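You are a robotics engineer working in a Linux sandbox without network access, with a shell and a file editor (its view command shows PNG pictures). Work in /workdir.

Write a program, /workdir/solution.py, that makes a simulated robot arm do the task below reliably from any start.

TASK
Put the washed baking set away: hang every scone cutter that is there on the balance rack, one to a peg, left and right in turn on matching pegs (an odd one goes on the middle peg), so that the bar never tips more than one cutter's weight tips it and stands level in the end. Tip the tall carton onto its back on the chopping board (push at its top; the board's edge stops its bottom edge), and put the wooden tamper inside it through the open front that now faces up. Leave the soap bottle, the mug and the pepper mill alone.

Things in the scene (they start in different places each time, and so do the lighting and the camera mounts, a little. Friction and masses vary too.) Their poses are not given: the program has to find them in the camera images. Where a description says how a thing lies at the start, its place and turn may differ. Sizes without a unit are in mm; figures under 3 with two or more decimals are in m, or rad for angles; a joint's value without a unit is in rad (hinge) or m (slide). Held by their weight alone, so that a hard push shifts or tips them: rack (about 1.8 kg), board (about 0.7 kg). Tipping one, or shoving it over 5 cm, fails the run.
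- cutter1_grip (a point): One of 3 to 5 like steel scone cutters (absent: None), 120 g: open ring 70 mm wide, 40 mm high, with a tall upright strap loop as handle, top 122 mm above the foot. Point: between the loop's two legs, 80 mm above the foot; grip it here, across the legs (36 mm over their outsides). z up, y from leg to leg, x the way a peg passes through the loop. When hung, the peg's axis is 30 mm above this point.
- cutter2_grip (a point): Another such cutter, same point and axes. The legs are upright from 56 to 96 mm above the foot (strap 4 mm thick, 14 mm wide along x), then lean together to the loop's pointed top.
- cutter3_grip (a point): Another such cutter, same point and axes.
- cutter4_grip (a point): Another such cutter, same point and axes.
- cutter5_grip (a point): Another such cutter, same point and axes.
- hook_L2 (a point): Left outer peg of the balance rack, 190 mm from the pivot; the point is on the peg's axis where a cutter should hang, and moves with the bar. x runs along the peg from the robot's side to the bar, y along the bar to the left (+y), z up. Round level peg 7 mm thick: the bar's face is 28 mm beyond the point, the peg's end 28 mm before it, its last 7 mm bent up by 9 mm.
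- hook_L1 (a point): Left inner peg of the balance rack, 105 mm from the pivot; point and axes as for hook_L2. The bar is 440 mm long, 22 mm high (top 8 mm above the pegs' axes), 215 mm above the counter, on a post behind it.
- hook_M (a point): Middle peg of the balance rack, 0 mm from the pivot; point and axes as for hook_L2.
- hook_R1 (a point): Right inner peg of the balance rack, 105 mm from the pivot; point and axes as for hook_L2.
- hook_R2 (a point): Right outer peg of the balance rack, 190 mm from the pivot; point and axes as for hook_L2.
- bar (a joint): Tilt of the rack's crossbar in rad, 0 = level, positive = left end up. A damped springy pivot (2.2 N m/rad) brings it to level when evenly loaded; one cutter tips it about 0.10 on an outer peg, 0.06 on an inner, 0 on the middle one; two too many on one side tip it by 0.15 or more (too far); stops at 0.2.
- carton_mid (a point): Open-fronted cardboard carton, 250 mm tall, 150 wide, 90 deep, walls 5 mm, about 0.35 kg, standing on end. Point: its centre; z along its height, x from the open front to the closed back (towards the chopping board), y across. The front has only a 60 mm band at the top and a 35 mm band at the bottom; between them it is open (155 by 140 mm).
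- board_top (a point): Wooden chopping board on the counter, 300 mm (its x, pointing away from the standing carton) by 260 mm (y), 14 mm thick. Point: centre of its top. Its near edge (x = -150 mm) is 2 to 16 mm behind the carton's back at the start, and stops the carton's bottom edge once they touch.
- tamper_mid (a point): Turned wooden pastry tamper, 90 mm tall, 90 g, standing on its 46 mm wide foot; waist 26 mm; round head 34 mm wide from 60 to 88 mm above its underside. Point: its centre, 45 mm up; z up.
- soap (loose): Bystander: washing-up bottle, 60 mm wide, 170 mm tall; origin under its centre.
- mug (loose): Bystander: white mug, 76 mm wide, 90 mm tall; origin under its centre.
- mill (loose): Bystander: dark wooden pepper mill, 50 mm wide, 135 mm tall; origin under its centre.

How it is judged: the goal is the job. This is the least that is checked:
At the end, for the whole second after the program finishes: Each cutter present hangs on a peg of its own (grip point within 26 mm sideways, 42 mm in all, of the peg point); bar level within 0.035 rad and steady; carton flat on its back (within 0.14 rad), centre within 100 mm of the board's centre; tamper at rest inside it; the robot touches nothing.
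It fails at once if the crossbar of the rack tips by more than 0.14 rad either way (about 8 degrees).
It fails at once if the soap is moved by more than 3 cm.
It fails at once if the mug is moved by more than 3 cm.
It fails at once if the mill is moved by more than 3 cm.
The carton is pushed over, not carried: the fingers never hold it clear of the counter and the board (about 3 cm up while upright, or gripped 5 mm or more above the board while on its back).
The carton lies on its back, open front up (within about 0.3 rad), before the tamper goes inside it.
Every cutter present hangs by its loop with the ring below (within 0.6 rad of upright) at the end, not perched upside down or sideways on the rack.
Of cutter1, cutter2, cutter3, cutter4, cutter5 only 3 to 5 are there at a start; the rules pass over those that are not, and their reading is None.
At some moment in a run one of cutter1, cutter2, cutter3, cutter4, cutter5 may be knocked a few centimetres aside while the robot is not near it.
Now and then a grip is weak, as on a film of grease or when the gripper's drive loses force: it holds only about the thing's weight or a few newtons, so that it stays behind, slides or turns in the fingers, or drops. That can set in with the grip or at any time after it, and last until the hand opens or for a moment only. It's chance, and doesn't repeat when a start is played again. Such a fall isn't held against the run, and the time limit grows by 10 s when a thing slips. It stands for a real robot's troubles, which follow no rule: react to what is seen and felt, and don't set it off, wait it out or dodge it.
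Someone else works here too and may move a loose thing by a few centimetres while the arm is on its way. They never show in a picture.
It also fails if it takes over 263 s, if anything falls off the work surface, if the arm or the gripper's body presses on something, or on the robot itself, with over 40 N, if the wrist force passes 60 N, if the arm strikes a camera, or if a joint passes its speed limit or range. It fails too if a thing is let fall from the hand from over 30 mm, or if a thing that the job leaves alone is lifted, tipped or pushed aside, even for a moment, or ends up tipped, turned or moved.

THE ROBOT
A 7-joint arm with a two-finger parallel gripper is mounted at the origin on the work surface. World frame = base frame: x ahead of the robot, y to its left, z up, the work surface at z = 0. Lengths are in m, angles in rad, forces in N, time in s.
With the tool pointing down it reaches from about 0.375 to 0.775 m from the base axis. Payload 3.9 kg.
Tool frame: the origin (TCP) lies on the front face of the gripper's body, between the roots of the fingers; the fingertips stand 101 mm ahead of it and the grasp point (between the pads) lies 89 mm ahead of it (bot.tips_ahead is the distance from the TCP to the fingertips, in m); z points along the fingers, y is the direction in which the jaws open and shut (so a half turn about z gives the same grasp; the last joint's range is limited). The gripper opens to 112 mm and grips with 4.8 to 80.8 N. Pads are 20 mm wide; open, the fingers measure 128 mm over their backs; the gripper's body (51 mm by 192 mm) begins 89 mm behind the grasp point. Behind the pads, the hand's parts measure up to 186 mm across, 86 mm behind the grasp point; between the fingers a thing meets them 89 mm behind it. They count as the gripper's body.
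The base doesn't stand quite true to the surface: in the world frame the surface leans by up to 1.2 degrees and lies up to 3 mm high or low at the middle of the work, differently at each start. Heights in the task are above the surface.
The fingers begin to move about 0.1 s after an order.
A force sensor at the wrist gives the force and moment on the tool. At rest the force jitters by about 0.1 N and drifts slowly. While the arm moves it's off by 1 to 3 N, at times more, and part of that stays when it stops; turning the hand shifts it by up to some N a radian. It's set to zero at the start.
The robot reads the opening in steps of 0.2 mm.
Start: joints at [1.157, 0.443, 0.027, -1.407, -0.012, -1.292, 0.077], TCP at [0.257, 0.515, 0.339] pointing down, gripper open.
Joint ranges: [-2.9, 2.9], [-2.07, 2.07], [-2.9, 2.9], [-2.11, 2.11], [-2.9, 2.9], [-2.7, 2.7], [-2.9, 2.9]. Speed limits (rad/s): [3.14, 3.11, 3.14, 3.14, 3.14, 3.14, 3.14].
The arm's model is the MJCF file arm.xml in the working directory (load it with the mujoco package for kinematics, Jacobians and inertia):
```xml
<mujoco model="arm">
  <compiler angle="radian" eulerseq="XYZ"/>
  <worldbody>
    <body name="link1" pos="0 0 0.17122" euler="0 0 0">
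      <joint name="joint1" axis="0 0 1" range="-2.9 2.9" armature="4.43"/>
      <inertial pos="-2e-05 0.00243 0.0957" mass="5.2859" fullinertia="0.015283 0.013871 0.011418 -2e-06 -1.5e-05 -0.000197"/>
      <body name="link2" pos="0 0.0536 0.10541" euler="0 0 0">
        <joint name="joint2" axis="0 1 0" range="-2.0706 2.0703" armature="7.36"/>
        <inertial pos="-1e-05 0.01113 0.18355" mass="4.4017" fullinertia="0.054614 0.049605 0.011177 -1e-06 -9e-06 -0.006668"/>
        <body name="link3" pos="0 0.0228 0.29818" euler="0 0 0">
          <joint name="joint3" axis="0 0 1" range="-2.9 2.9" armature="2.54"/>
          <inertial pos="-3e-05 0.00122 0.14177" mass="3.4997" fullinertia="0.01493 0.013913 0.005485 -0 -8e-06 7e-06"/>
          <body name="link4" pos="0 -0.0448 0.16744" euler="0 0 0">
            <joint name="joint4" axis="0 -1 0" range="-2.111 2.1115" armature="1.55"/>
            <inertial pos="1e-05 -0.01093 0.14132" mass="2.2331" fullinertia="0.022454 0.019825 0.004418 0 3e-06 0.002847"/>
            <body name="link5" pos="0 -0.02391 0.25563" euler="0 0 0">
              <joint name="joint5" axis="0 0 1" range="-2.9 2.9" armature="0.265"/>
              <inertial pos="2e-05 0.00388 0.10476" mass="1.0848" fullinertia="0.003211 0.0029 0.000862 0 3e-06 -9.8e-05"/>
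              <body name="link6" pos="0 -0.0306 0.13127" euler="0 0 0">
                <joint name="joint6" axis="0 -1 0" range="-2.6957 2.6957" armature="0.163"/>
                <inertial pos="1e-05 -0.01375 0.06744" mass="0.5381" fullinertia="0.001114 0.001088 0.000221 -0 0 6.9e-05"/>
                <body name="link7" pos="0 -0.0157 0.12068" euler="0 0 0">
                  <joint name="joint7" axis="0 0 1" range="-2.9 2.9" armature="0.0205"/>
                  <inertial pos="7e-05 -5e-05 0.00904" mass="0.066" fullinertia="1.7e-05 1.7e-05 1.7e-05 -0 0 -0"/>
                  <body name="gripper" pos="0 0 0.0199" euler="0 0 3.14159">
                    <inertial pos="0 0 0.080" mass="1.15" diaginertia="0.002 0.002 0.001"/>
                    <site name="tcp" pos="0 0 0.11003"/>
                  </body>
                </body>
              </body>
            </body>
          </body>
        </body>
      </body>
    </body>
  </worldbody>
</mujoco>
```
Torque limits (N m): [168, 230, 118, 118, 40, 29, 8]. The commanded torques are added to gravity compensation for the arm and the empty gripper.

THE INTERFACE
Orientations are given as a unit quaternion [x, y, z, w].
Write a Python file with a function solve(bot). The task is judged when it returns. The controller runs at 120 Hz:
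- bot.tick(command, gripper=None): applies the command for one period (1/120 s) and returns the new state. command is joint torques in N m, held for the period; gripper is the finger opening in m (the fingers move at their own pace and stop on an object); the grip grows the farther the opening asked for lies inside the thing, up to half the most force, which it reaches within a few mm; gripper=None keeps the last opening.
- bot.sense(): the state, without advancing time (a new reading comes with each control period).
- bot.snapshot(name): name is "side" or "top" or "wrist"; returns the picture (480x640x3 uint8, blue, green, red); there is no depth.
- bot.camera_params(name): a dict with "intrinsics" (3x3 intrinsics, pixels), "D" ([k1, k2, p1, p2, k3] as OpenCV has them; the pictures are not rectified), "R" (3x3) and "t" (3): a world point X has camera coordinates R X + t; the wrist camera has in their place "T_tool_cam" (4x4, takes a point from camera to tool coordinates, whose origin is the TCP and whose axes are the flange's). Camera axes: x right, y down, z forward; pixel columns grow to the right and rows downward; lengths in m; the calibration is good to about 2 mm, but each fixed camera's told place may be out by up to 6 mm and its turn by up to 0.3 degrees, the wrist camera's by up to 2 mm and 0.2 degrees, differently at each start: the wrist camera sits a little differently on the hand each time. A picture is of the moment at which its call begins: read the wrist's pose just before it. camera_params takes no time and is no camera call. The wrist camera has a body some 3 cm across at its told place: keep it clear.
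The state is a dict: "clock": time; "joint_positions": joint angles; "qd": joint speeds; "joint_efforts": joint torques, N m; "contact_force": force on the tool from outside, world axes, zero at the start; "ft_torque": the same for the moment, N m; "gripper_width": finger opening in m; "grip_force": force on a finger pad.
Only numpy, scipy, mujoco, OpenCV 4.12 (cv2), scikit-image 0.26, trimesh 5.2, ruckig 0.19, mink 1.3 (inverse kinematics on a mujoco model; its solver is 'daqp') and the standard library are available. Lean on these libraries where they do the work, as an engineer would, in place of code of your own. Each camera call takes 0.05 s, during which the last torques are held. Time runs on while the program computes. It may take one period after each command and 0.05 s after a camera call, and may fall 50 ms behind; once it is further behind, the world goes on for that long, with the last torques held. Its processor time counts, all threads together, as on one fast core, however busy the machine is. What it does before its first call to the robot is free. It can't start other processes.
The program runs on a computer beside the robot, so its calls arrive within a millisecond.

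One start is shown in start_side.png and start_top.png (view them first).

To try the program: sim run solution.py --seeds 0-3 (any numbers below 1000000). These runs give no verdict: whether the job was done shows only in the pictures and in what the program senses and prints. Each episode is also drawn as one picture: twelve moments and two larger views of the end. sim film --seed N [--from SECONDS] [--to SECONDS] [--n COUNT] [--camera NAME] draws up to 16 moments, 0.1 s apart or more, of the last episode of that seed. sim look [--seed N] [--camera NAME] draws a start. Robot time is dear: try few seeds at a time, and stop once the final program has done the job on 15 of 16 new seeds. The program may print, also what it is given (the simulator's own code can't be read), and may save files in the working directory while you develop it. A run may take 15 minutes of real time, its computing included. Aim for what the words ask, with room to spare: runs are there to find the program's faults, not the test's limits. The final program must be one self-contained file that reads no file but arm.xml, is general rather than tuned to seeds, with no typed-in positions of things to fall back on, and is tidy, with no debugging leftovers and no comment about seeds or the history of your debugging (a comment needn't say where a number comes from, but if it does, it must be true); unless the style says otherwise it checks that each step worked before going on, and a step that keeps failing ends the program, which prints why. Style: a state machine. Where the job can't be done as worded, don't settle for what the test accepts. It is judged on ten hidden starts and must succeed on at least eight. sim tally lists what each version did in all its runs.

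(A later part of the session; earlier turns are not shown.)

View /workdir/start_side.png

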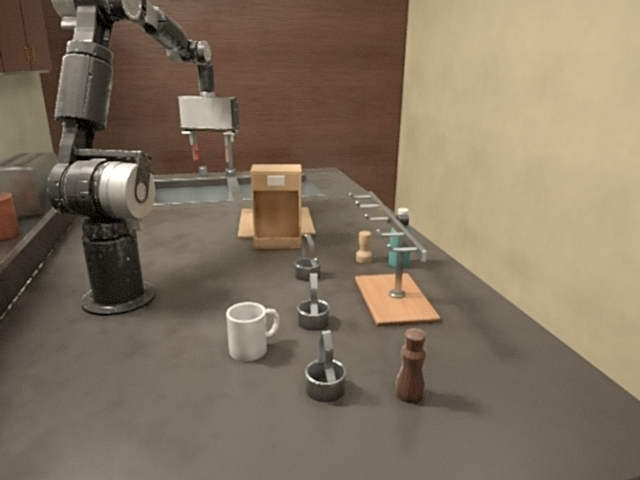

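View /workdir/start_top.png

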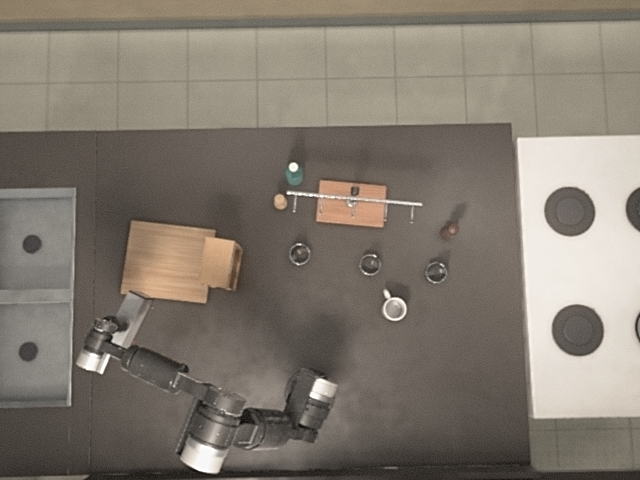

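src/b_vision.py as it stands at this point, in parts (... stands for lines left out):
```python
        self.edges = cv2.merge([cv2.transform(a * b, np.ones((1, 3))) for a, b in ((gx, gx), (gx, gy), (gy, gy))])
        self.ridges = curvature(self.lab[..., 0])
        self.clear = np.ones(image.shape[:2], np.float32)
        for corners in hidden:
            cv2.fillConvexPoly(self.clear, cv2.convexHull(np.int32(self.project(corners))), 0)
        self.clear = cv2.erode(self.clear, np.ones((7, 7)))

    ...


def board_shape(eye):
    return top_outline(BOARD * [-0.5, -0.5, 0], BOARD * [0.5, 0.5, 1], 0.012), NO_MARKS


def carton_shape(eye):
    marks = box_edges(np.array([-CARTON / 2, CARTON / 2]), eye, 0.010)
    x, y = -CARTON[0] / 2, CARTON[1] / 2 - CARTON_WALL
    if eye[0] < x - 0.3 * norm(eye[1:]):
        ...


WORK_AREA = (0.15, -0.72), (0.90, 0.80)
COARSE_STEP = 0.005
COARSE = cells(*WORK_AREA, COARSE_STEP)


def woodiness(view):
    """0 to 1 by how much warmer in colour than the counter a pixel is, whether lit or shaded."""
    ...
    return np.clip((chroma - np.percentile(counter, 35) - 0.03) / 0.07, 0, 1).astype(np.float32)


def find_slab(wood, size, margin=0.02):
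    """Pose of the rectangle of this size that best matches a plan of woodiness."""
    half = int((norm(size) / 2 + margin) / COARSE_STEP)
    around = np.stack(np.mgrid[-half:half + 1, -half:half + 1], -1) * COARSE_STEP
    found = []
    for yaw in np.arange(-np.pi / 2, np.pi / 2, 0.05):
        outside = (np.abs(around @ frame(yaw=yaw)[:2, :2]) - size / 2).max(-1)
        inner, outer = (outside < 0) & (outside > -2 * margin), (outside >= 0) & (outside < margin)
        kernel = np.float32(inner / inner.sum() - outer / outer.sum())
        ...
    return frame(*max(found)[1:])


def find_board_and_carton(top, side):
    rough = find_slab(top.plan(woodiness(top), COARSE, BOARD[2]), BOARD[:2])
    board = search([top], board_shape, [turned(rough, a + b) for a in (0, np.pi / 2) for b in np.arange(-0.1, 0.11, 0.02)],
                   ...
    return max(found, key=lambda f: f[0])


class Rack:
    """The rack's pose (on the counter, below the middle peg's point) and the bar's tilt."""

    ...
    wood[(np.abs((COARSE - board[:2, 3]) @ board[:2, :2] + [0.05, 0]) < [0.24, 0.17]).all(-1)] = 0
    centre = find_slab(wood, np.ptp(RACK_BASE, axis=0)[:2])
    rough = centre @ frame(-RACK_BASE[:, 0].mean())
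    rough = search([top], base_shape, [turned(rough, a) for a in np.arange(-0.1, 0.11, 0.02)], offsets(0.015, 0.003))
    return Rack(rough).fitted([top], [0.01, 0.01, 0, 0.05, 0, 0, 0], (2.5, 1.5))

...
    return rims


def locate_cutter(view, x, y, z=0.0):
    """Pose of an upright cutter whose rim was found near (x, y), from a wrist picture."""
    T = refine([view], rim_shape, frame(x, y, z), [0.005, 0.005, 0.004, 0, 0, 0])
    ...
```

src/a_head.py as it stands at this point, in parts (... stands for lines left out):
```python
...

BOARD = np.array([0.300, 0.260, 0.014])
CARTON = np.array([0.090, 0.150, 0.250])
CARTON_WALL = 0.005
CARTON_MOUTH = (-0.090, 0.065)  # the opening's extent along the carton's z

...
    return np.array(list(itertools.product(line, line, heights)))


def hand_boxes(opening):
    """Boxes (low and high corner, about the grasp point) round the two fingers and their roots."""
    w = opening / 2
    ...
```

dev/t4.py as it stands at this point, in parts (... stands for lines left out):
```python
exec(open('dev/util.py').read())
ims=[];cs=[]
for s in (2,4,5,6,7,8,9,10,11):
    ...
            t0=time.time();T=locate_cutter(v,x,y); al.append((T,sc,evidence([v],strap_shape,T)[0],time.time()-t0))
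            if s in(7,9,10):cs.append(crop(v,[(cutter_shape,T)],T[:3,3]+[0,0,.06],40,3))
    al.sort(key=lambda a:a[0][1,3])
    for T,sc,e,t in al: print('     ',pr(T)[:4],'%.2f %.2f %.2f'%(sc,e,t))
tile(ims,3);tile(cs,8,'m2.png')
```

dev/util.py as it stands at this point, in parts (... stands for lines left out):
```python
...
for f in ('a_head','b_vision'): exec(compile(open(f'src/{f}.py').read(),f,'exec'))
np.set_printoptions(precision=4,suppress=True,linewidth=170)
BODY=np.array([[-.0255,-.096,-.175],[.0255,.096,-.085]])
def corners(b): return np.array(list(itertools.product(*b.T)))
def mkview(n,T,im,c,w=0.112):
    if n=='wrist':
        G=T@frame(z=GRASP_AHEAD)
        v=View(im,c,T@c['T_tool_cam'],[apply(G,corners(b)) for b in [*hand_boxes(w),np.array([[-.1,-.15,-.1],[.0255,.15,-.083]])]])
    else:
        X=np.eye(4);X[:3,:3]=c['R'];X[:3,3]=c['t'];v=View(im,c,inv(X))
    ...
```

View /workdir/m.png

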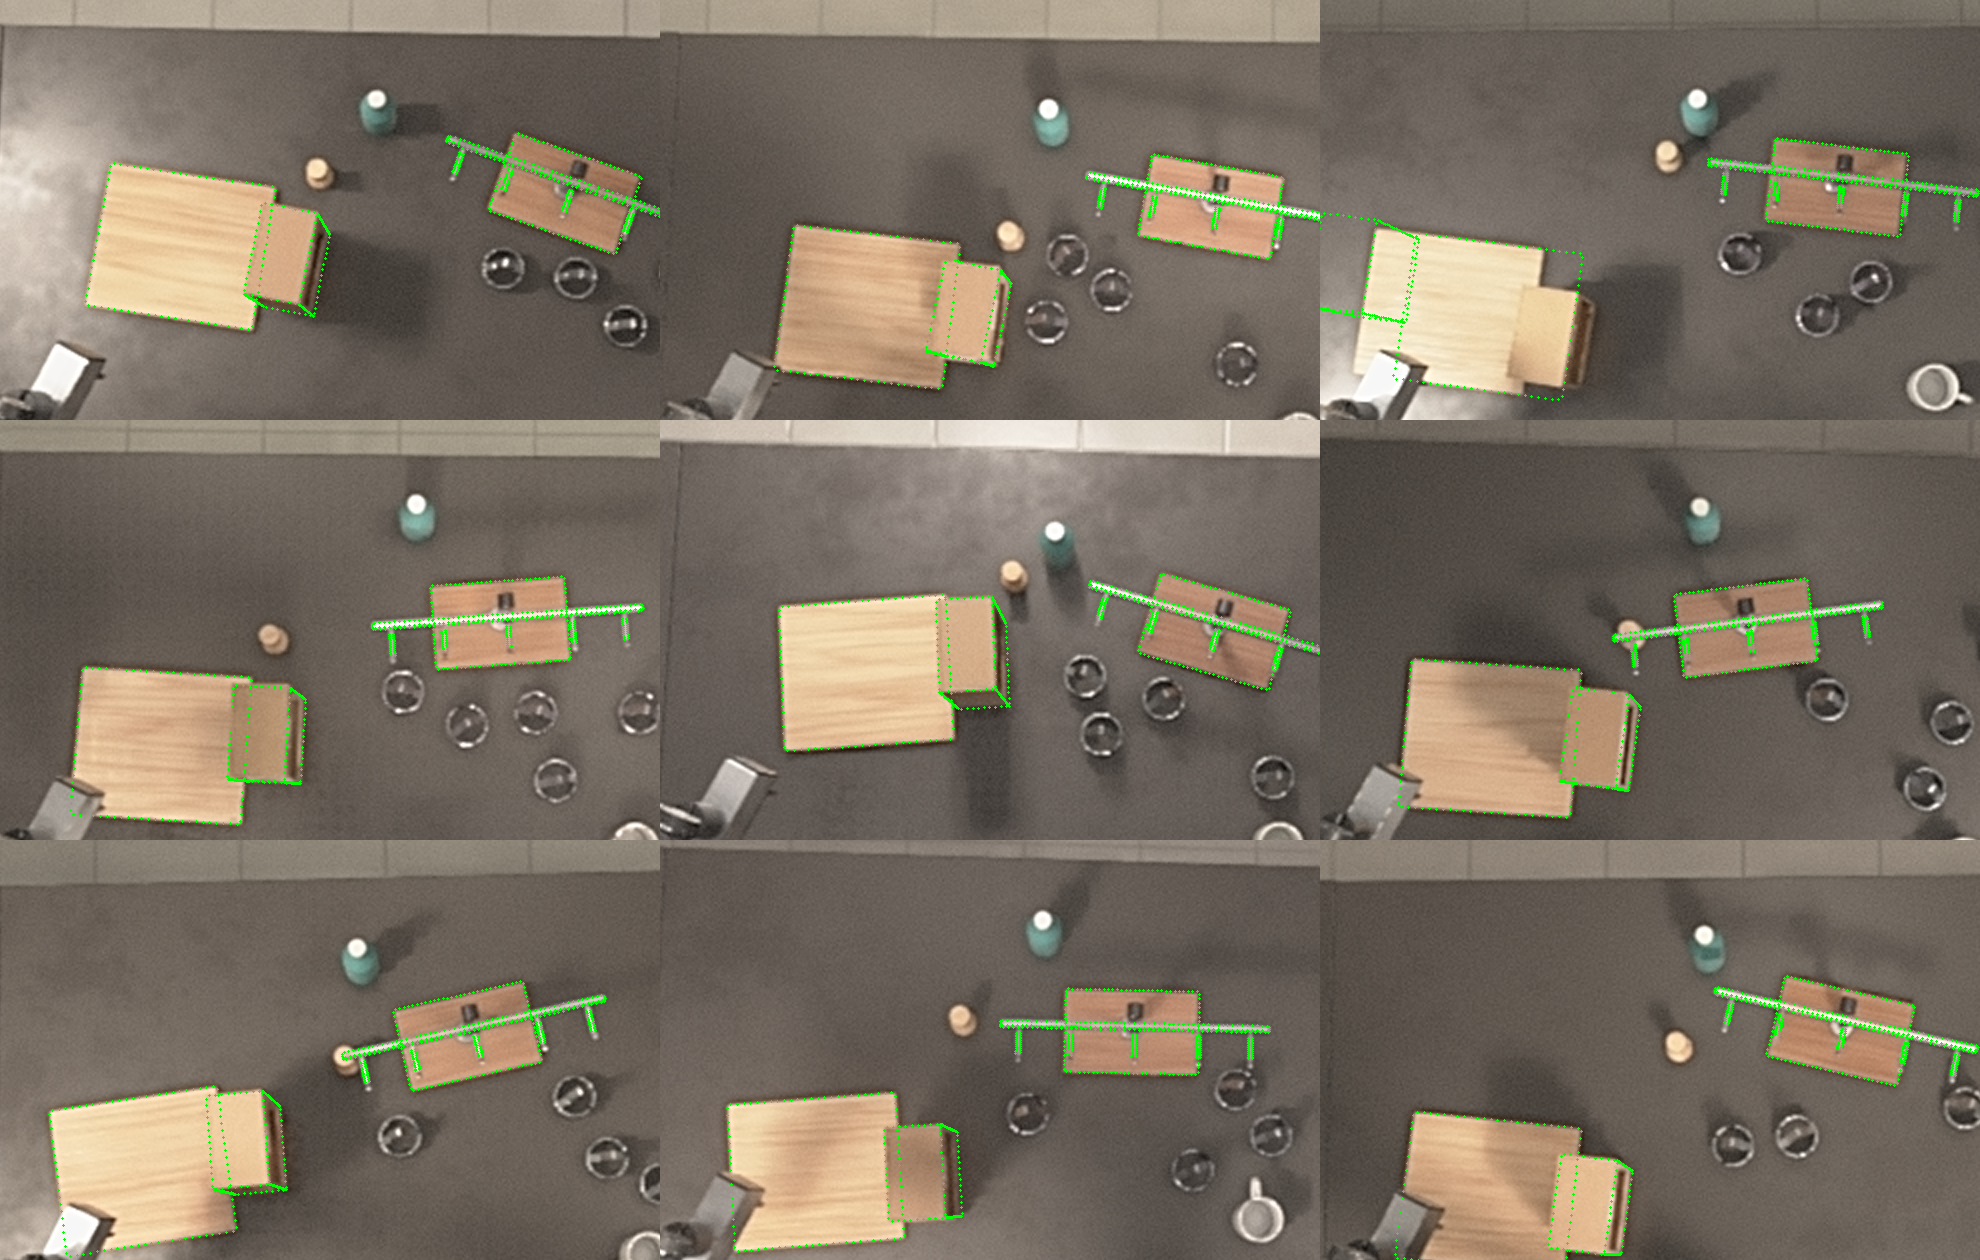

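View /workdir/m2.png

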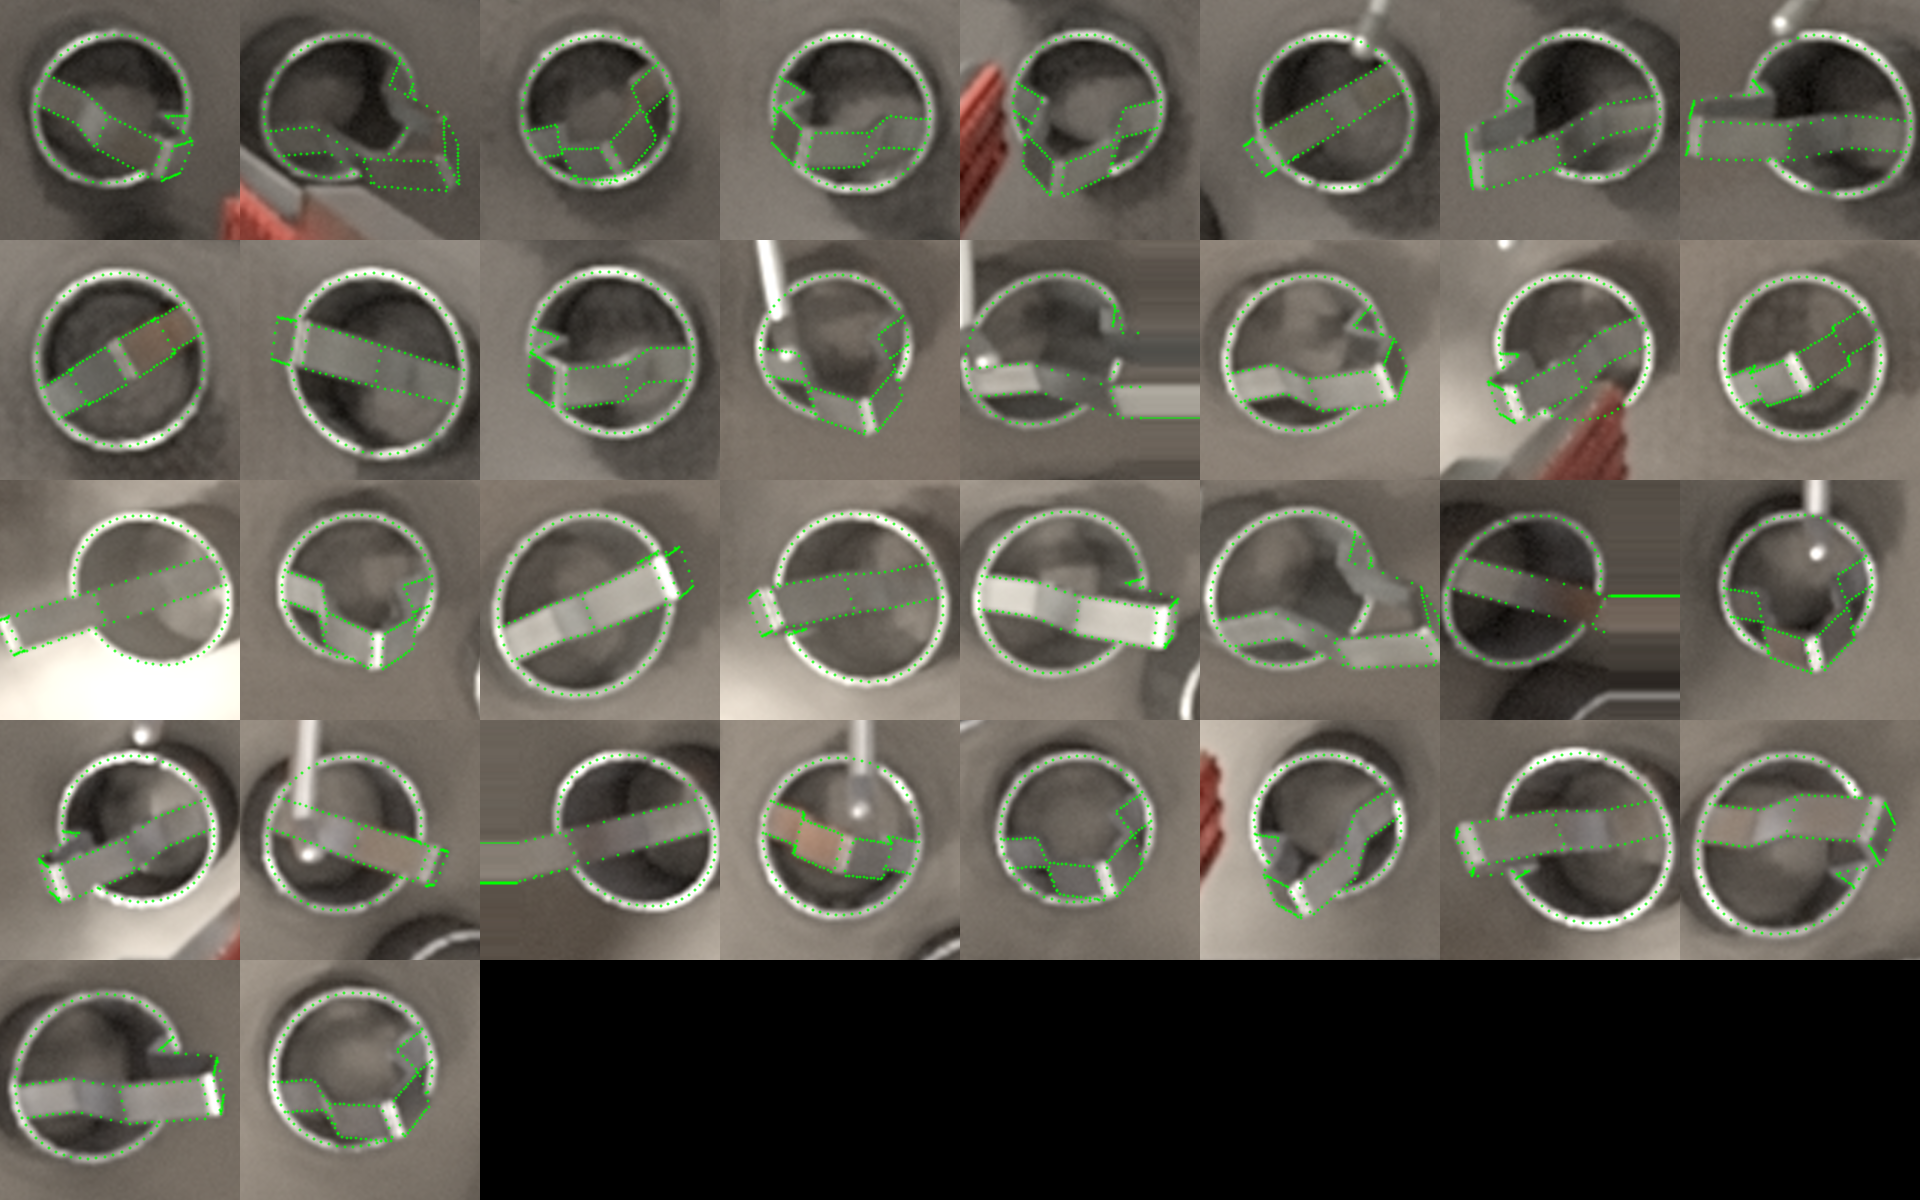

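```bash
cd /workdir; python3 - <<'E'
s=open('src/b_vision.py').read()
a=s.index("def find_board_and_carton"); b=s.index("class Rack")
s=s[:a]+'''def find_board_and_carton(top):
    """Poses of the board (below its centre) and of the carton standing at its edge."""
    both = find_slab(top.plan(woodiness(top), COARSE, BOARD[2]), BOARD[:2] + [CARTON[0], 0])
    found = []
    for rough in (both, turned(both, np.pi)):
        poses = [turned(rough @ frame(CARTON[0] / 2), a) for a in np.arange(-0.2, 0.21, 0.04)]
        board = refine([top], board_shape, search([top], board_shape, poses, offsets(0.04, 0.004)), SLIDE, (2.5, 1.5))
        rough = board @ frame(-(BOARD[0] + CARTON[0]) / 2 - 0.009, 0, CARTON[2] / 2)
        shifts = cells((-0.016, -0.080), (0.017, 0.081), 0.004).reshape(-1, 2) @ board[:3, :2].T
        poses = [turned(rough, a) for a in np.arange(-0.15, 0.16, 0.05)]
        carton = refine([top], carton_shape, search([top], carton_shape, poses, shifts), SLIDE, (2, 1.5))
        found.append((evidence([top], board_shape, board)[0] + evidence([top], carton_shape, carton)[0], board, carton))
    return max(found, key=lambda f: f[0])[1:]


def relocate(view, shape, T, reach, turn=0.0):
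    """Pose and evidence of a thing that may have slid and turned a little since it was at T."""
    step = 2.5 * norm(view.eye - T[:3, 3]) / view.K[0, 0]
    poses = [turned(T, a) for a in np.linspace(-turn, turn, 1 + 2 * round(turn / 0.05))]
    T = search([view], shape, poses, offsets(reach, step))
    T = refine([view], shape, T, [0.005, 0.005, 0.001, turn / 4, 0, 0])
    return T, evidence([view], shape, T)[0]


'''+s[b:]
s=s.replace("COARSE_STEP = 0.005","COARSE_STEP = 0.008").replace("def find_slab(wood, size, margin=0.02)","def find_slab(wood, size, margin=0.024)").replace("np.pi / 2, 0.05):\n        outside","np.pi / 2, 0.07):\n        outside")
s=s.replace("COARSE = cells(*WORK_AREA, COARSE_STEP)\n","COARSE = cells(*WORK_AREA, COARSE_STEP)\nSLIDE = [0.01, 0.01, 0, 0.05, 0, 0]     # spread of a thing that can only slide and turn on the counter\n")
s=s.replace("for a in np.arange(-0.1, 0.11, 0.02)], offsets(0.015, 0.003))","for a in np.arange(-0.12, 0.13, 0.03)], offsets(0.016, 0.004))")
a=s.index("def blobs")
s=s[:a]+'''def wrist_rims(view, centre, reach, z=0.0):
    """Poses (yaw unknown) of the upright cutters near a spot whose feet are at height z, from a wrist picture."""
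    rims = []
    for _, x, y in find_rims(view, centre[:2] - reach, centre[:2] + reach, z + RIM_HEIGHT)[:7]:
        T = refine([view], rim_shape, frame(x, y, z), [0.005, 0.005, 0.006, 0, 0, 0], (4, 2))
        if evidence([view], rim_shape, T)[0] > 0.55 and abs(T[2, 3] - z) < 0.016:
            rims.append(T)
    return rims


def top_rims(top):
    """Places of the upright cutters, and of the mug, whose rim is alike but whose inside is bright."""
    cutters, mugs = [], []
    for score, x, y in find_rims(top, *WORK_AREA):
        inside, outside = (np.median(top.plan(top.lab[..., 0], circle(r, 0, 24)[..., :2] + [x, y], RIM_HEIGHT))
                           for r in (0.022, 0.050))
        if score > 0.42 and inside > outside + 6:
            mugs.append((inside, top.on_plane(top.project(np.array([x, y, RIM_HEIGHT])), BYSTANDERS['mug'][1])[:2]))
        elif score > 0.42:
            cutters.append(np.array([x, y]))
    return cutters, [place for _, place in sorted(mugs, key=lambda m: -m[0])[:1]]


def patches(top, layer, z, count):
    """Centres, taken at height z, of the strongest hand-sized patches in a layer of the top picture."""
    grid = cells(*WORK_AREA, 0.003)
    plan = top.plan(layer, grid, z)
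    score = cv2.GaussianBlur(plan, (0, 0), 5) - cv2.GaussianBlur(plan, (0, 0), 15)
    found = []
    while len(found) < count and score.max() > 0.15:
        i, j = np.unravel_index(score.argmax(), score.shape)
        near = norm(grid - grid[i, j], axis=-1) < 0.045
        found.append(np.average(grid[near], axis=0, weights=plan[near]))
        cv2.circle(score, (int(j), int(i)), 20, 0, -1)
    return found


def find_turned_wood(top, boxes):
    """Places of the pale wooden things (the tamper) and the dark red ones (the mill) that lie outside the boxes."""
    known = np.zeros(top.clear.shape, np.uint8)
    for T, box in boxes:
        cv2.fillConvexPoly(known, cv2.convexHull(np.int32(top.project(apply(T, corners(box))))), 1)
    wood = woodiness(top) * (1 - cv2.dilate(known, np.ones((5, 5))))
    pale = np.clip((np.arctan2(top.lab[..., 2], top.lab[..., 1]) - 0.9) / 0.15, 0, 1).astype(np.float32)
    return patches(top, wood * pale, 0.050, 2), patches(top, wood * (1 - pale), 0.070, 1)


def find_soap(top):
    return patches(top, np.clip(-top.lab[..., 1] / 10, 0, 1), 0.070, 1)

'''
a=s.index("def locate_cutter"); b=s.index("def wrist_rims")
s=s[:a]+'''def locate_cutter(view, rim):
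    """Full pose of an upright cutter whose rim has been found in a wrist picture."""
    T = search([view], strap_shape, [turned(rim, yaw) for yaw in np.arange(-np.pi / 2, np.pi / 2, 0.05)])
    return refine([view], cutter_shape, T, [0.002, 0.002, 0.002, 0.05, 0, 0], (2.5, 1.5))


'''+s[b:]
s=s.replace("for corners in hidden:\n            cv2.fillConvexPoly(self.clear, cv2.convexHull(np.int32(self.project(corners))), 0)","for solid in hidden:\n            cv2.fillConvexPoly(self.clear, cv2.convexHull(np.int32(self.project(solid))), 0)")
open('src/b_vision.py','w').write(s)
s=open('src/a_head.py').read()
s=s.replace("def hand_boxes","def corners(box):\n    return np.array(list(itertools.product(*box.T)))\n\n\ndef finger_boxes")
s=s.replace("CARTON_WALL =","BOARD_BOX = np.array([BOARD * [-0.5, -0.5, 0], BOARD * [0.5, 0.5, 1]])\nCARTON_BOX = np.array([-CARTON / 2, CARTON / 2])\nCARTON_WALL =")
open('src/a_head.py','w').write(s)
s=open('dev/util.py').read().replace("hand_boxes","finger_boxes").replace("def corners(b): return np.array(list(itertools.product(*b.T)))\n","")
open('dev/util.py','w').write(s)
E
sed -i 's/top_outline(BOARD \* \[-0.5, -0.5, 0\], BOARD \* \[0.5, 0.5, 1\], 0.012)/top_outline(*BOARD_BOX, 0.012)/; s/box_edges(np.array(\[-CARTON \/ 2, CARTON \/ 2\])/box_edges(CARTON_BOX/' src/b_vision.py
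mkdir -p looks; time (for s in $(seq 100 139); do f=$(sim look --seed $s --camera top | sed 's/picture: //'); mv $f looks/$s.png; done)
cat > dev/t5.py <<'E'
exec(open('dev/util.py').read())
c=pickle.load(open('data/s6.pkl','rb'))['cams']['top']
ims=[];L={}
for s in range(100,140):
    top=mkview('top',None,cv2.imread(f'looks/{s}.png'),c)
    t0=time.time()
    board,carton=find_board_and_carton(top); rack=find_rack(top,board)
    cut,mug=top_rims(top); tam,mill=find_turned_wood(top,[(board,BOARD_BOX),(carton,CARTON_BOX),(rack.T,RACK_BASE)]); soap=find_soap(top)
    rel=lambda L:np.round([apply(inv(rack.T),[*p,0])[:2]*1000 for p in L]).astype(int).tolist()
    print(s,'%.2f %.2f %.2f'%(evidence([top],board_shape,board)[0],evidence([top],carton_shape,carton)[0],rack.evidence([top])),pr(rack.T)[[0,1,3]].round(2),len(cut),len(mug),'cut',rel(cut),'tam',rel(tam),'mill',rel(mill),'soap',rel(soap),'%.1f'%(time.time()-t0),[round(float(r[0]),2) for r in find_rims(top,*WORK_AREA)][len(cut):len(cut)+2])
    L[s]=dict(board=board,carton=carton,rack=rack.T,cut=cut,mug=mug,tam=tam,mill=mill,soap=soap)
    im=draw(top,[(board_shape,board),(carton_shape,carton)]+rack.parts,1)
    for P,col,z in((cut,(0,255,255),.04),(mug,(255,0,0),.09),(tam,(0,0,255),.05),(mill,(255,0,255),.07),(soap,(255,255,0),.07)):
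        for p in P: cv2.circle(im,tuple(top.project(np.array([*p,z])).round().astype(int).tolist()),14,col,1)
    cv2.putText(im,str(s),(110,130),0,.6,(0,0,255));ims.append(im[110:370,100:490])
tile(ims[:20],5);tile(ims[20:],5,'m2.png');pickle.dump(L,open('data/layouts.pkl','wb'))
E
python3 dev/t5.py
```

View /workdir/m.png

View /workdir/m2.png

```text
100 0.73 0.58 0.72 [ 0.64 -0.12  0.  ] 4 1 cut [[-89, -188], [-179, -307], [-142, 113], [-106, -43]] tam [[-35, 269], [-300, 677]] mill [[-32, -361]] soap [[130, 207]] 2.4 [0.56, 0.34]
101 0.65 0.65 0.71 [ 0.63 -0.19 -0.08] 5 1 cut [[-197, 14], [-111, 69], [-154, -283], [-170, 235], [-124, -98]] tam [[28, 325]] mill [[14, -334]] soap [[162, 213]] 2.0 [0.67, 0.33]
102 0.68 0.69 0.82 [ 0.57 -0.14  0.08] 4 1 cut [[-137, 100], [-208, -101], [-43, -300], [-119, -202]] tam [[60, 318], [27, -356]] mill [[29, -362]] soap [[218, 169]] 1.7 [0.66, 0.33]
103 0.67 0.66 0.76 [ 0.56 -0.27 -0.01] 3 1 cut [[-16, 347], [-61, 238], [-161, -49]] tam [[117, 397], [80, -252]] mill [[79, -250]] soap [[238, 310]] 1.7 [0.52, 0.34]
104 0.74 0.70 0.68 [ 0.63 -0.04  0.2 ] 4 1 cut [[-101, 103], [-232, -262], [-137, -104], [-235, -129]] tam [[68, 175]] mill [[-102, -463]] soap [[284, 84]] 1.7 [0.56, 0.31]
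105 0.69 0.55 0.77 [ 0.55 -0.21 -0.  ] 3 1 cut [[-123, 42], [-205, -140], [-119, -70]] tam [[66, 277], [-140, 424]] mill [[69, -301]] soap [[206, 215]] 1.8 [0.6, 0.32]
106 0.70 0.56 0.70 [ 0.56 -0.25 -0.19] 4 1 cut [[-191, -107], [-121, 92], [-81, -159], [-106, 225]] tam [[-23, 316]] mill [[140, -274]] soap [[192, 322]] 1.7 [0.52, 0.42]
107 0.70 0.56 0.77 [ 0.66 -0.15 -0.01] 5 1 cut [[-128, -56], [-171, 47], [-230, -169], [-142, -214], [-110, 146]] tam [[-97, 241]] mill [[-41, -370]] soap [[102, 193]] 1.7 [0.62, 0.33]
108 0.75 0.57 0.78 [ 0.62 -0.23 -0.2 ] 4 1 cut [[-256, -154], [-217, 66], [-152, -194], [-95, -92]] tam [[17, 312]] mill [[1, -305]] soap [[124, 238]] 1.7 [0.65, 0.33]
109 0.66 0.70 0.74 [ 0.68 -0.08 -0.1 ] 5 1 cut [[-137, 205], [-246, -284], [-140, 28], [-122, -95], [-121, -221]] tam [[-93, 274]] mill [[-95, -393]] soap [[96, 181]] 1.7 [0.67, 0.31]
110 0.72 0.66 0.82 [ 0.58 -0.19  0.  ] 4 1 cut [[-231, -167], [-139, 142], [-109, -42], [-181, -314]] tam [[34, 289], [-160, 401]] mill [[45, -351]] soap [[257, 250]] 2.6 [0.65, 0.33]
111 0.65 0.56 0.69 [ 0.58 -0.28 -0.14] 3 1 cut [[-121, -69], [-172, 122], [-69, 223]] tam [[-45, 472], [107, -193]] mill [[94, -179]] soap [[162, 333]] 2.8 [0.66]
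112 0.71 0.52 0.75 [ 0.61 -0.16 -0.22] 3 1 cut [[-127, -79], [-97, -338], [-141, 64]] tam [[-78, 224], [-261, 255]] mill [[68, -333]] soap [[189, 250]] 2.5 [0.52, 0.33]
113 0.65 0.62 0.69 [ 0.48 -0.13  0.13] 3 1 cut [[-6, -357], [2, -231], [-131, -136]] tam [[186, 253], [-59, 383]] mill [[80, -408]] soap [[277, 101]] 2.7 [0.48, 0.34]
114 0.73 0.58 0.81 [ 0.53 -0.2   0.15] 4 1 cut [[-34, 222], [-137, -132], [-113, -279], [16, 322]] tam [[162, 334], [-27, 760]] mill [[33, -344]] soap [[280, 226]] 2.6 [0.57, 0.35]
115 0.74 0.53 0.72 [ 0.57 -0.26  0.01] 5 1 cut [[-187, -61], [-78, 280], [-114, -138], [-103, 120], [29, 185]] tam [[135, 390], [-144, 520]] mill [[84, -207]] soap [[231, 284]] 2.6 [0.55, 0.33]
116 0.63 0.51 0.69 [ 0.64 -0.13  0.08] 4 1 cut [[-101, 240], [-102, 112], [-112, -142], [-214, -226]] tam [[-62, 338], [-186, 325]] mill [[-49, -373]] soap [[159, 211]] 2.9 [0.65, 0.35]
117 0.71 0.66 0.82 [ 0.62 -0.16  0.07] 5 1 cut [[-207, 70], [-109, 98], [-173, -40], [-152, 203], [-223, -161]] tam [[59, 227], [-57, -368]] mill [[-53, -375]] soap [[154, 165]] 2.4 [0.68, 0.38]
118 0.66 0.49 0.67 [ 0.67 -0.17 -0.02] 6 1 cut [[-198, -362], [-84, -159], [-110, 30], [-225, 82], [-293, -133], [-432, 758]] tam [[-36, 339], [-194, 336]] mill [[-19, -386]] soap [[143, 224]] 1.7 [0.43, 0.31]
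119 0.66 0.71 0.77 [ 0.68 -0.14 -0.16] 4 1 cut [[-226, 108], [-162, 22], [-119, -210], [-269, -197]] tam [[-84, 394], [-362, 307]] mill [[2, -377]] soap [[100, 187]] 1.8 [0.65, 0.33]
120 0.74 0.59 0.74 [ 0.58 -0.18  0.01] 3 1 cut [[-146, 139], [-187, -225], [-99, 2]] tam [[51, 274], [-235, 718]] mill [[43, -298]] soap [[237, 213]] 1.9 [0.62, 0.33]
121 0.68 0.54 0.69 [ 0.5  -0.2   0.04] 3 1 cut [[-62, 285], [-114, -9], [44, 190]] tam [[129, 454], [113, -292]] mill [[104, -282]] soap [[296, 322]] 1.9 [0.51, 0.35]
122 0.65 0.61 0.75 [ 0.61 -0.23 -0.07] 4 1 cut [[-88, 216], [-151, -119], [-93, 28], [-66, -213]] tam [[-74, 392], [51, -308]] mill [[47, -300]] soap [[205, 239]] 2.6 [0.57, 0.34]
123 0.70 0.61 0.78 [ 0.64 -0.09  0.07] 5 1 cut [[-102, -363], [-163, 116], [-234, -298], [-210, 224], [-194, -187]] tam [[3, 285]] mill [[-26, -407]] soap [[155, 163]] 2.6 [0.64, 0.33]
124 0.64 0.70 0.82 [ 0.57 -0.2   0.01] 4 0 cut [[-121, -40], [-108, 72], [-317, -170], [-148, -302]] tam [[67, 461], [14, -346]] mill [[13, -338]] soap [[251, 269]] 2.1 [0.34, 0.33]
125 0.58 0.45 0.75 [ 0.68 -0.18 -0.16] 5 1 cut [[-206, 145], [-115, -286], [-161, -205], [-135, 55], [-280, 224]] tam [[-156, 360], [-312, 321]] mill [[1, -312]] soap [[88, 243]] 2.0 [0.64, 0.36]
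126 0.62 0.59 0.78 [ 0.66 -0.13  0.12] 5 1 cut [[-170, 179], [-133, -289], [-134, 50], [-106, -133], [-91, 264]] tam [[38, 328]] mill [[-55, -373]] soap [[210, 177]] 1.8 [0.64, 0.34]
127 0.74 0.55 0.82 [ 0.58 -0.24  0.01] 5 1 cut [[-165, -137], [-163, 177], [-121, -10], [-102, 92], [-86, -211]] tam [[-42, 346], [-76, 491]] mill [[16, -278]] soap [[222, 265]] 1.8 [0.59, 0.34]
128 0.66 0.68 0.71 [ 0.64 -0.13  0.1 ] 4 1 cut [[-143, 166], [-218, -132], [-153, -187], [-136, 39]] tam [[20, 232]] mill [[-45, -383]] soap [[187, 185]] 2.1 [0.68, 0.32]
129 0.68 0.60 0.67 [ 0.59 -0.13  0.26] 5 1 cut [[-168, 28], [-166, -180], [-129, 127], [-118, 221], [-95, -62]] tam [[127, 205]] mill [[-44, -429]] soap [[191, 109]] 2.2 [0.64, 0.31]
130 0.59 0.47 0.77 [ 0.57 -0.09  0.  ] 3 1 cut [[-139, -210], [-167, -6], [-175, -114]] tam [[50, 230], [-139, 279]] mill [[-2, -397]] soap [[177, 139]] 1.6 [0.7, 0.36]
131 0.66 0.67 0.76 [ 0.68 -0.2  -0.19] 5 1 cut [[-205, 94], [-125, 38], [-249, -54], [-121, -297], [-248, -218]] tam [[-175, 227], [1, -315]] mill [[-6, -309]] soap [[77, 227]] 2.6 [0.53, 0.32]
132 0.66 0.55 0.66 [ 0.51 -0.21  0.16] 4 1 cut [[-184, -164], [-98, -66], [-40, 202], [-48, -236]] tam [[104, 281], [-83, 740]] mill [[6, -305]] soap [[311, 219]] 1.8 [0.67, 0.39]
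133 0.64 0.48 0.74 [ 0.58 -0.19 -0.01] 3 1 cut [[-113, -189], [-128, 42], [-207, -34]] tam [[27, 348], [-117, 335]] mill [[32, -291]] soap [[161, 205]] 1.9 [0.7, 0.36]
134 0.75 0.61 0.74 [ 0.62 -0.18 -0.04] 3 1 cut [[-83, -297], [-138, -23], [-114, 122]] tam [[50, 282]] mill [[-3, -366]] soap [[182, 241]] 2.4 [0.63, 0.33]
135 0.64 0.55 0.79 [ 0.53 -0.1   0.46] 3 1 cut [[-100, -236], [-185, -163], [-219, -66]] tam [[238, 309], [6, 300]] mill [[-128, -361]] soap [[233, 172]] 2.6 [0.57, 0.4]
136 0.72 0.56 0.72 [ 0.63 -0.19 -0.07] 3 1 cut [[-148, 117], [-227, -69], [-153, 259]] tam [[23, 378], [40, -283]] mill [[36, -279]] soap [[164, 325]] 2.6 [0.64, 0.33]
137 0.68 0.64 0.75 [ 0.62 -0.18  0.13] 4 1 cut [[-108, 52], [-120, 195], [-25, 237], [-81, -240]] tam [[81, 294], [-56, -366]] mill [[-66, -348]] soap [[192, 212]] 2.8 [0.64, 0.32]
138 0.69 0.54 0.66 [ 0.62 -0.04  0.37] 3 1 cut [[-360, -182], [-181, -131], [-117, 108]] tam [[113, 248], [-116, 236]] mill [[-124, -392]] soap [[220, 87]] 2.7 [0.64, 0.3]
139 0.75 0.49 0.70 [ 0.65 -0.14 -0.1 ] 3 1 cut [[-156, 52], [-280, -284], [-113, -78]] tam [[-52, 242]] mill [[-15, -323]] soap [[131, 184]] 2.7 [0.54, 0.31]

real	3m7.127s
user	0m2.756s
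sys	0m1.021s
```

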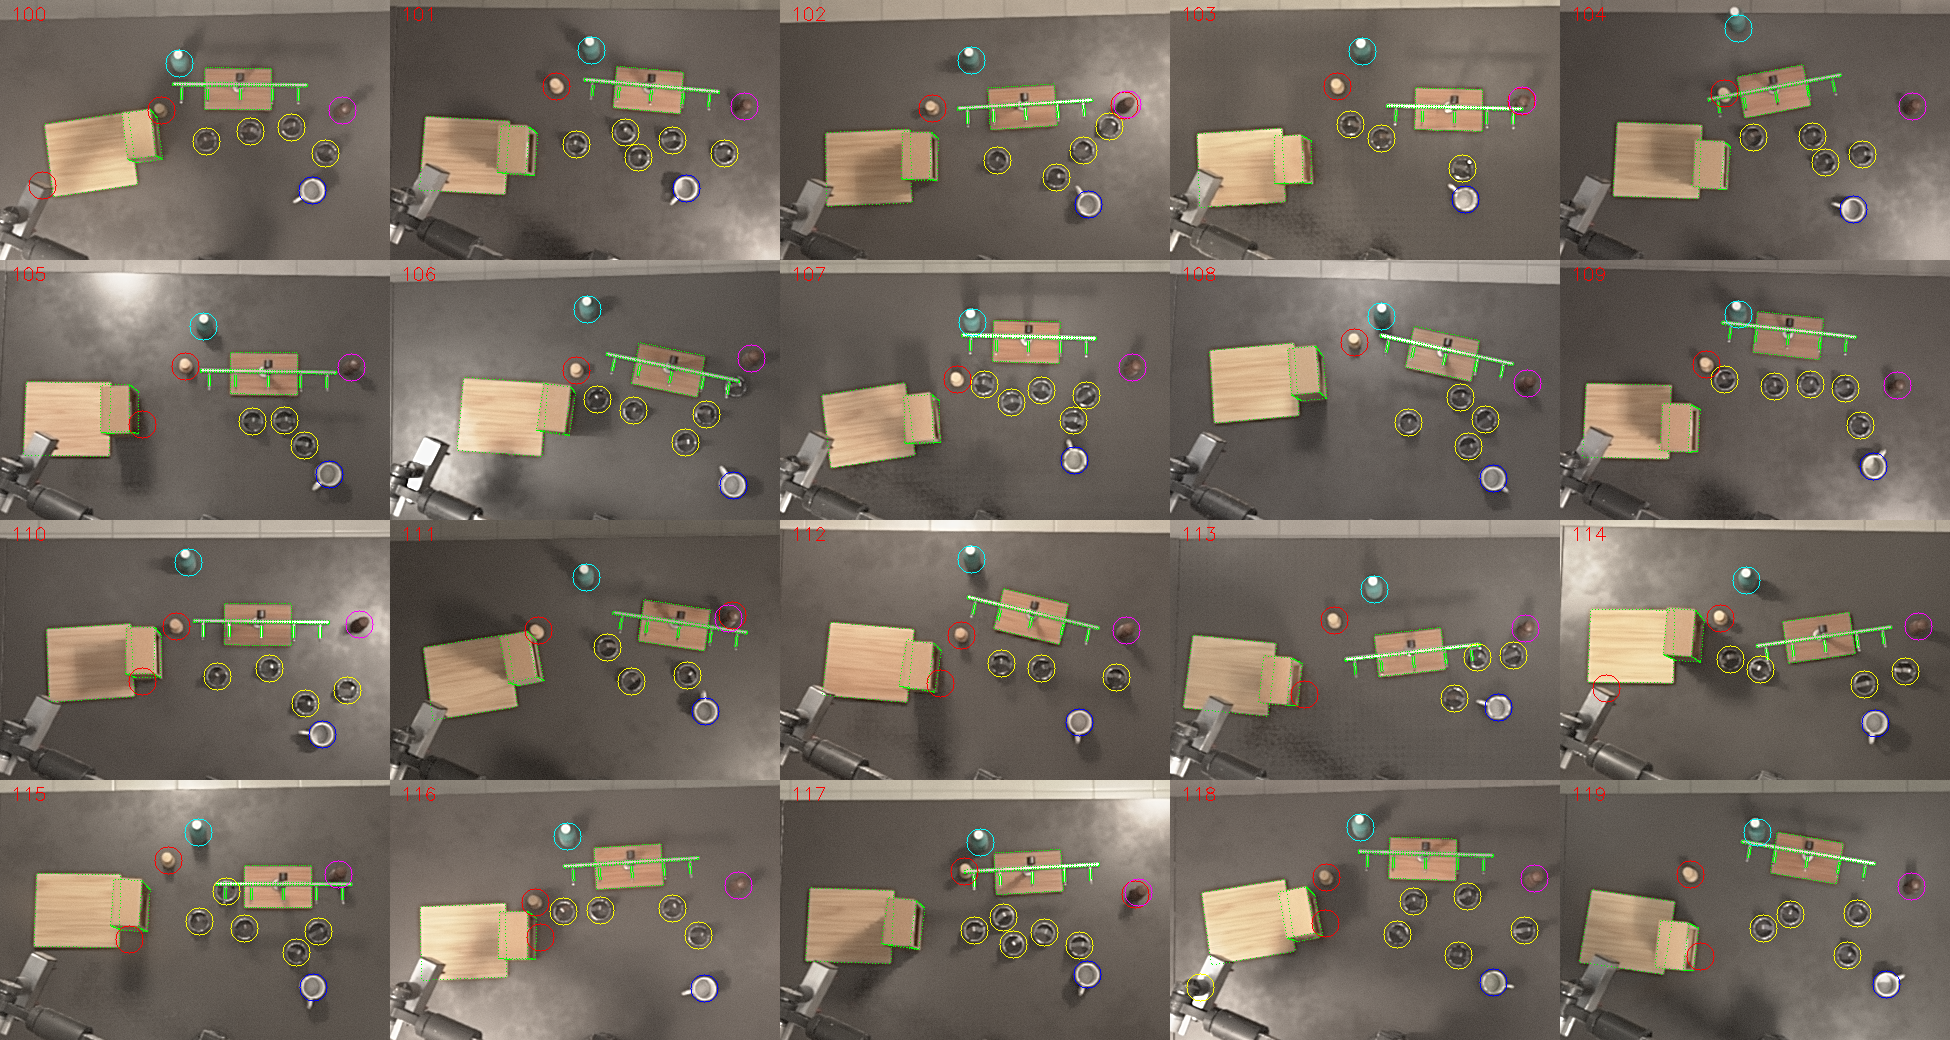

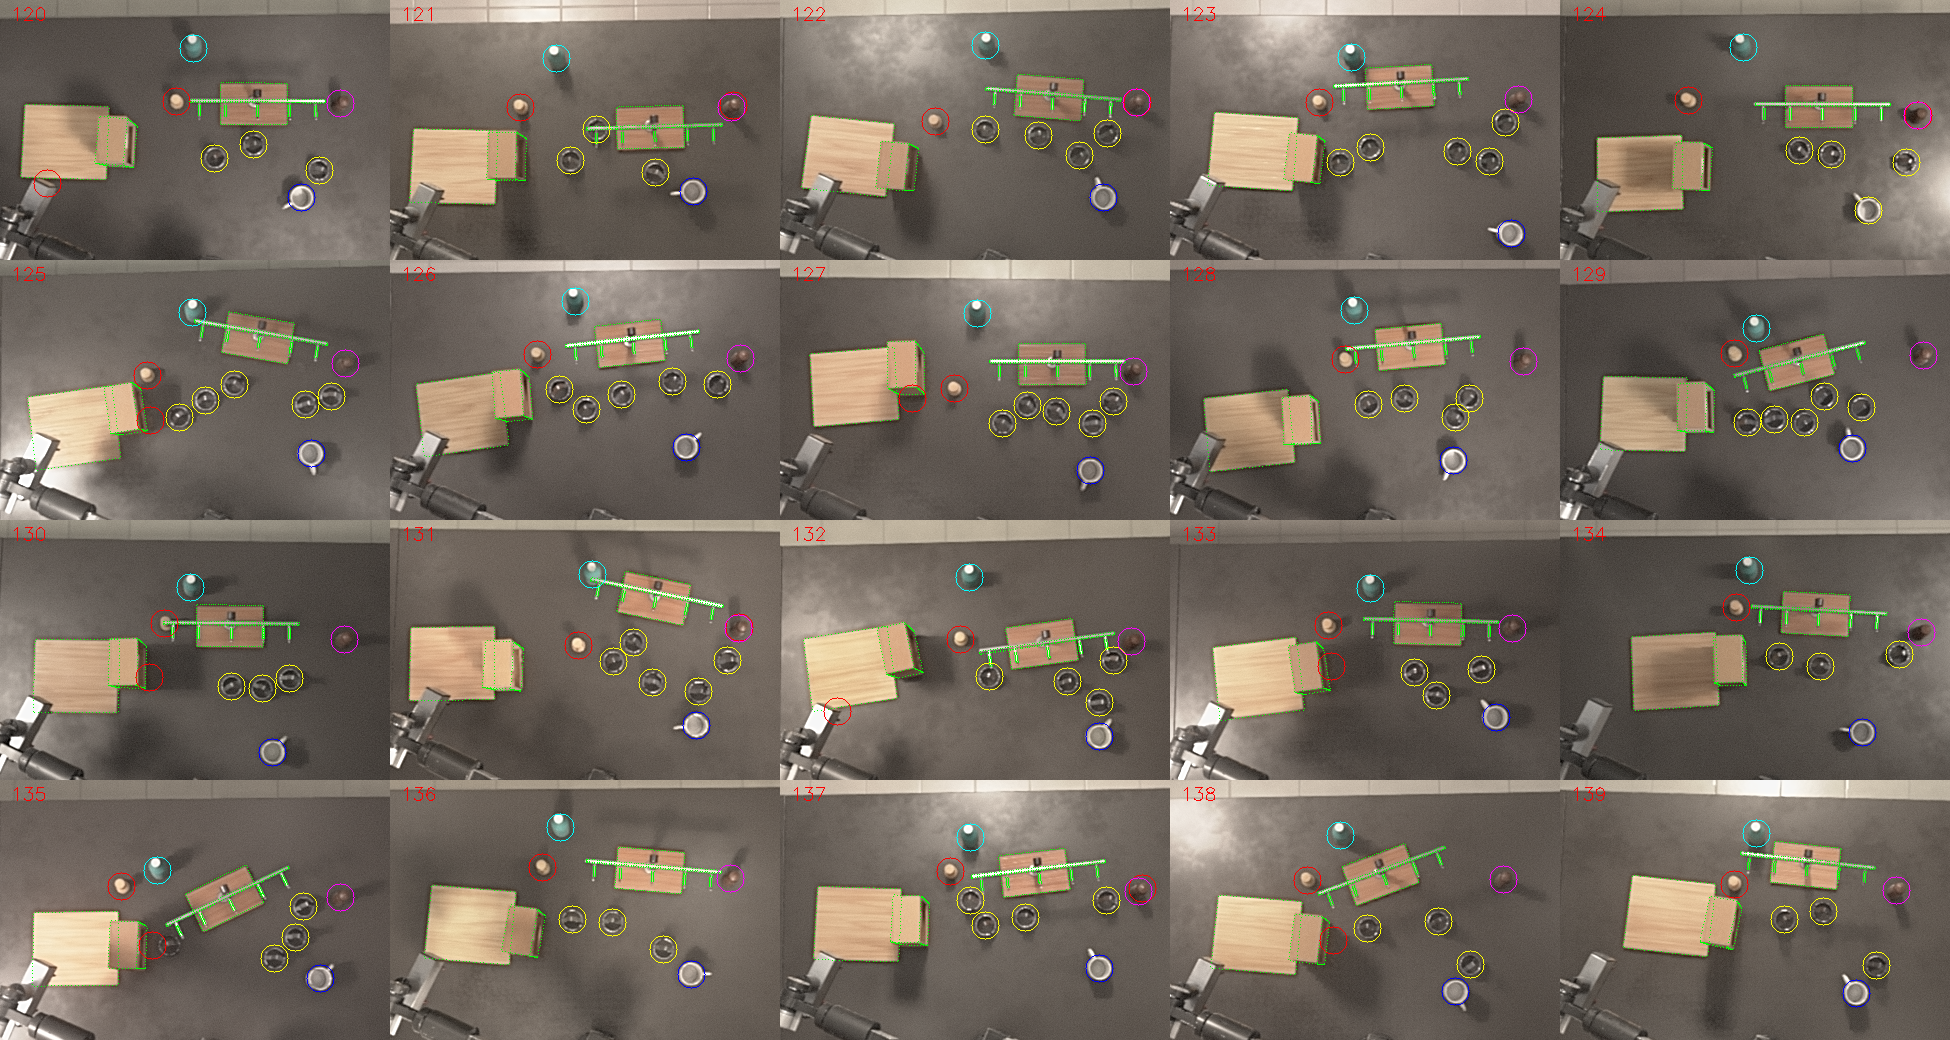

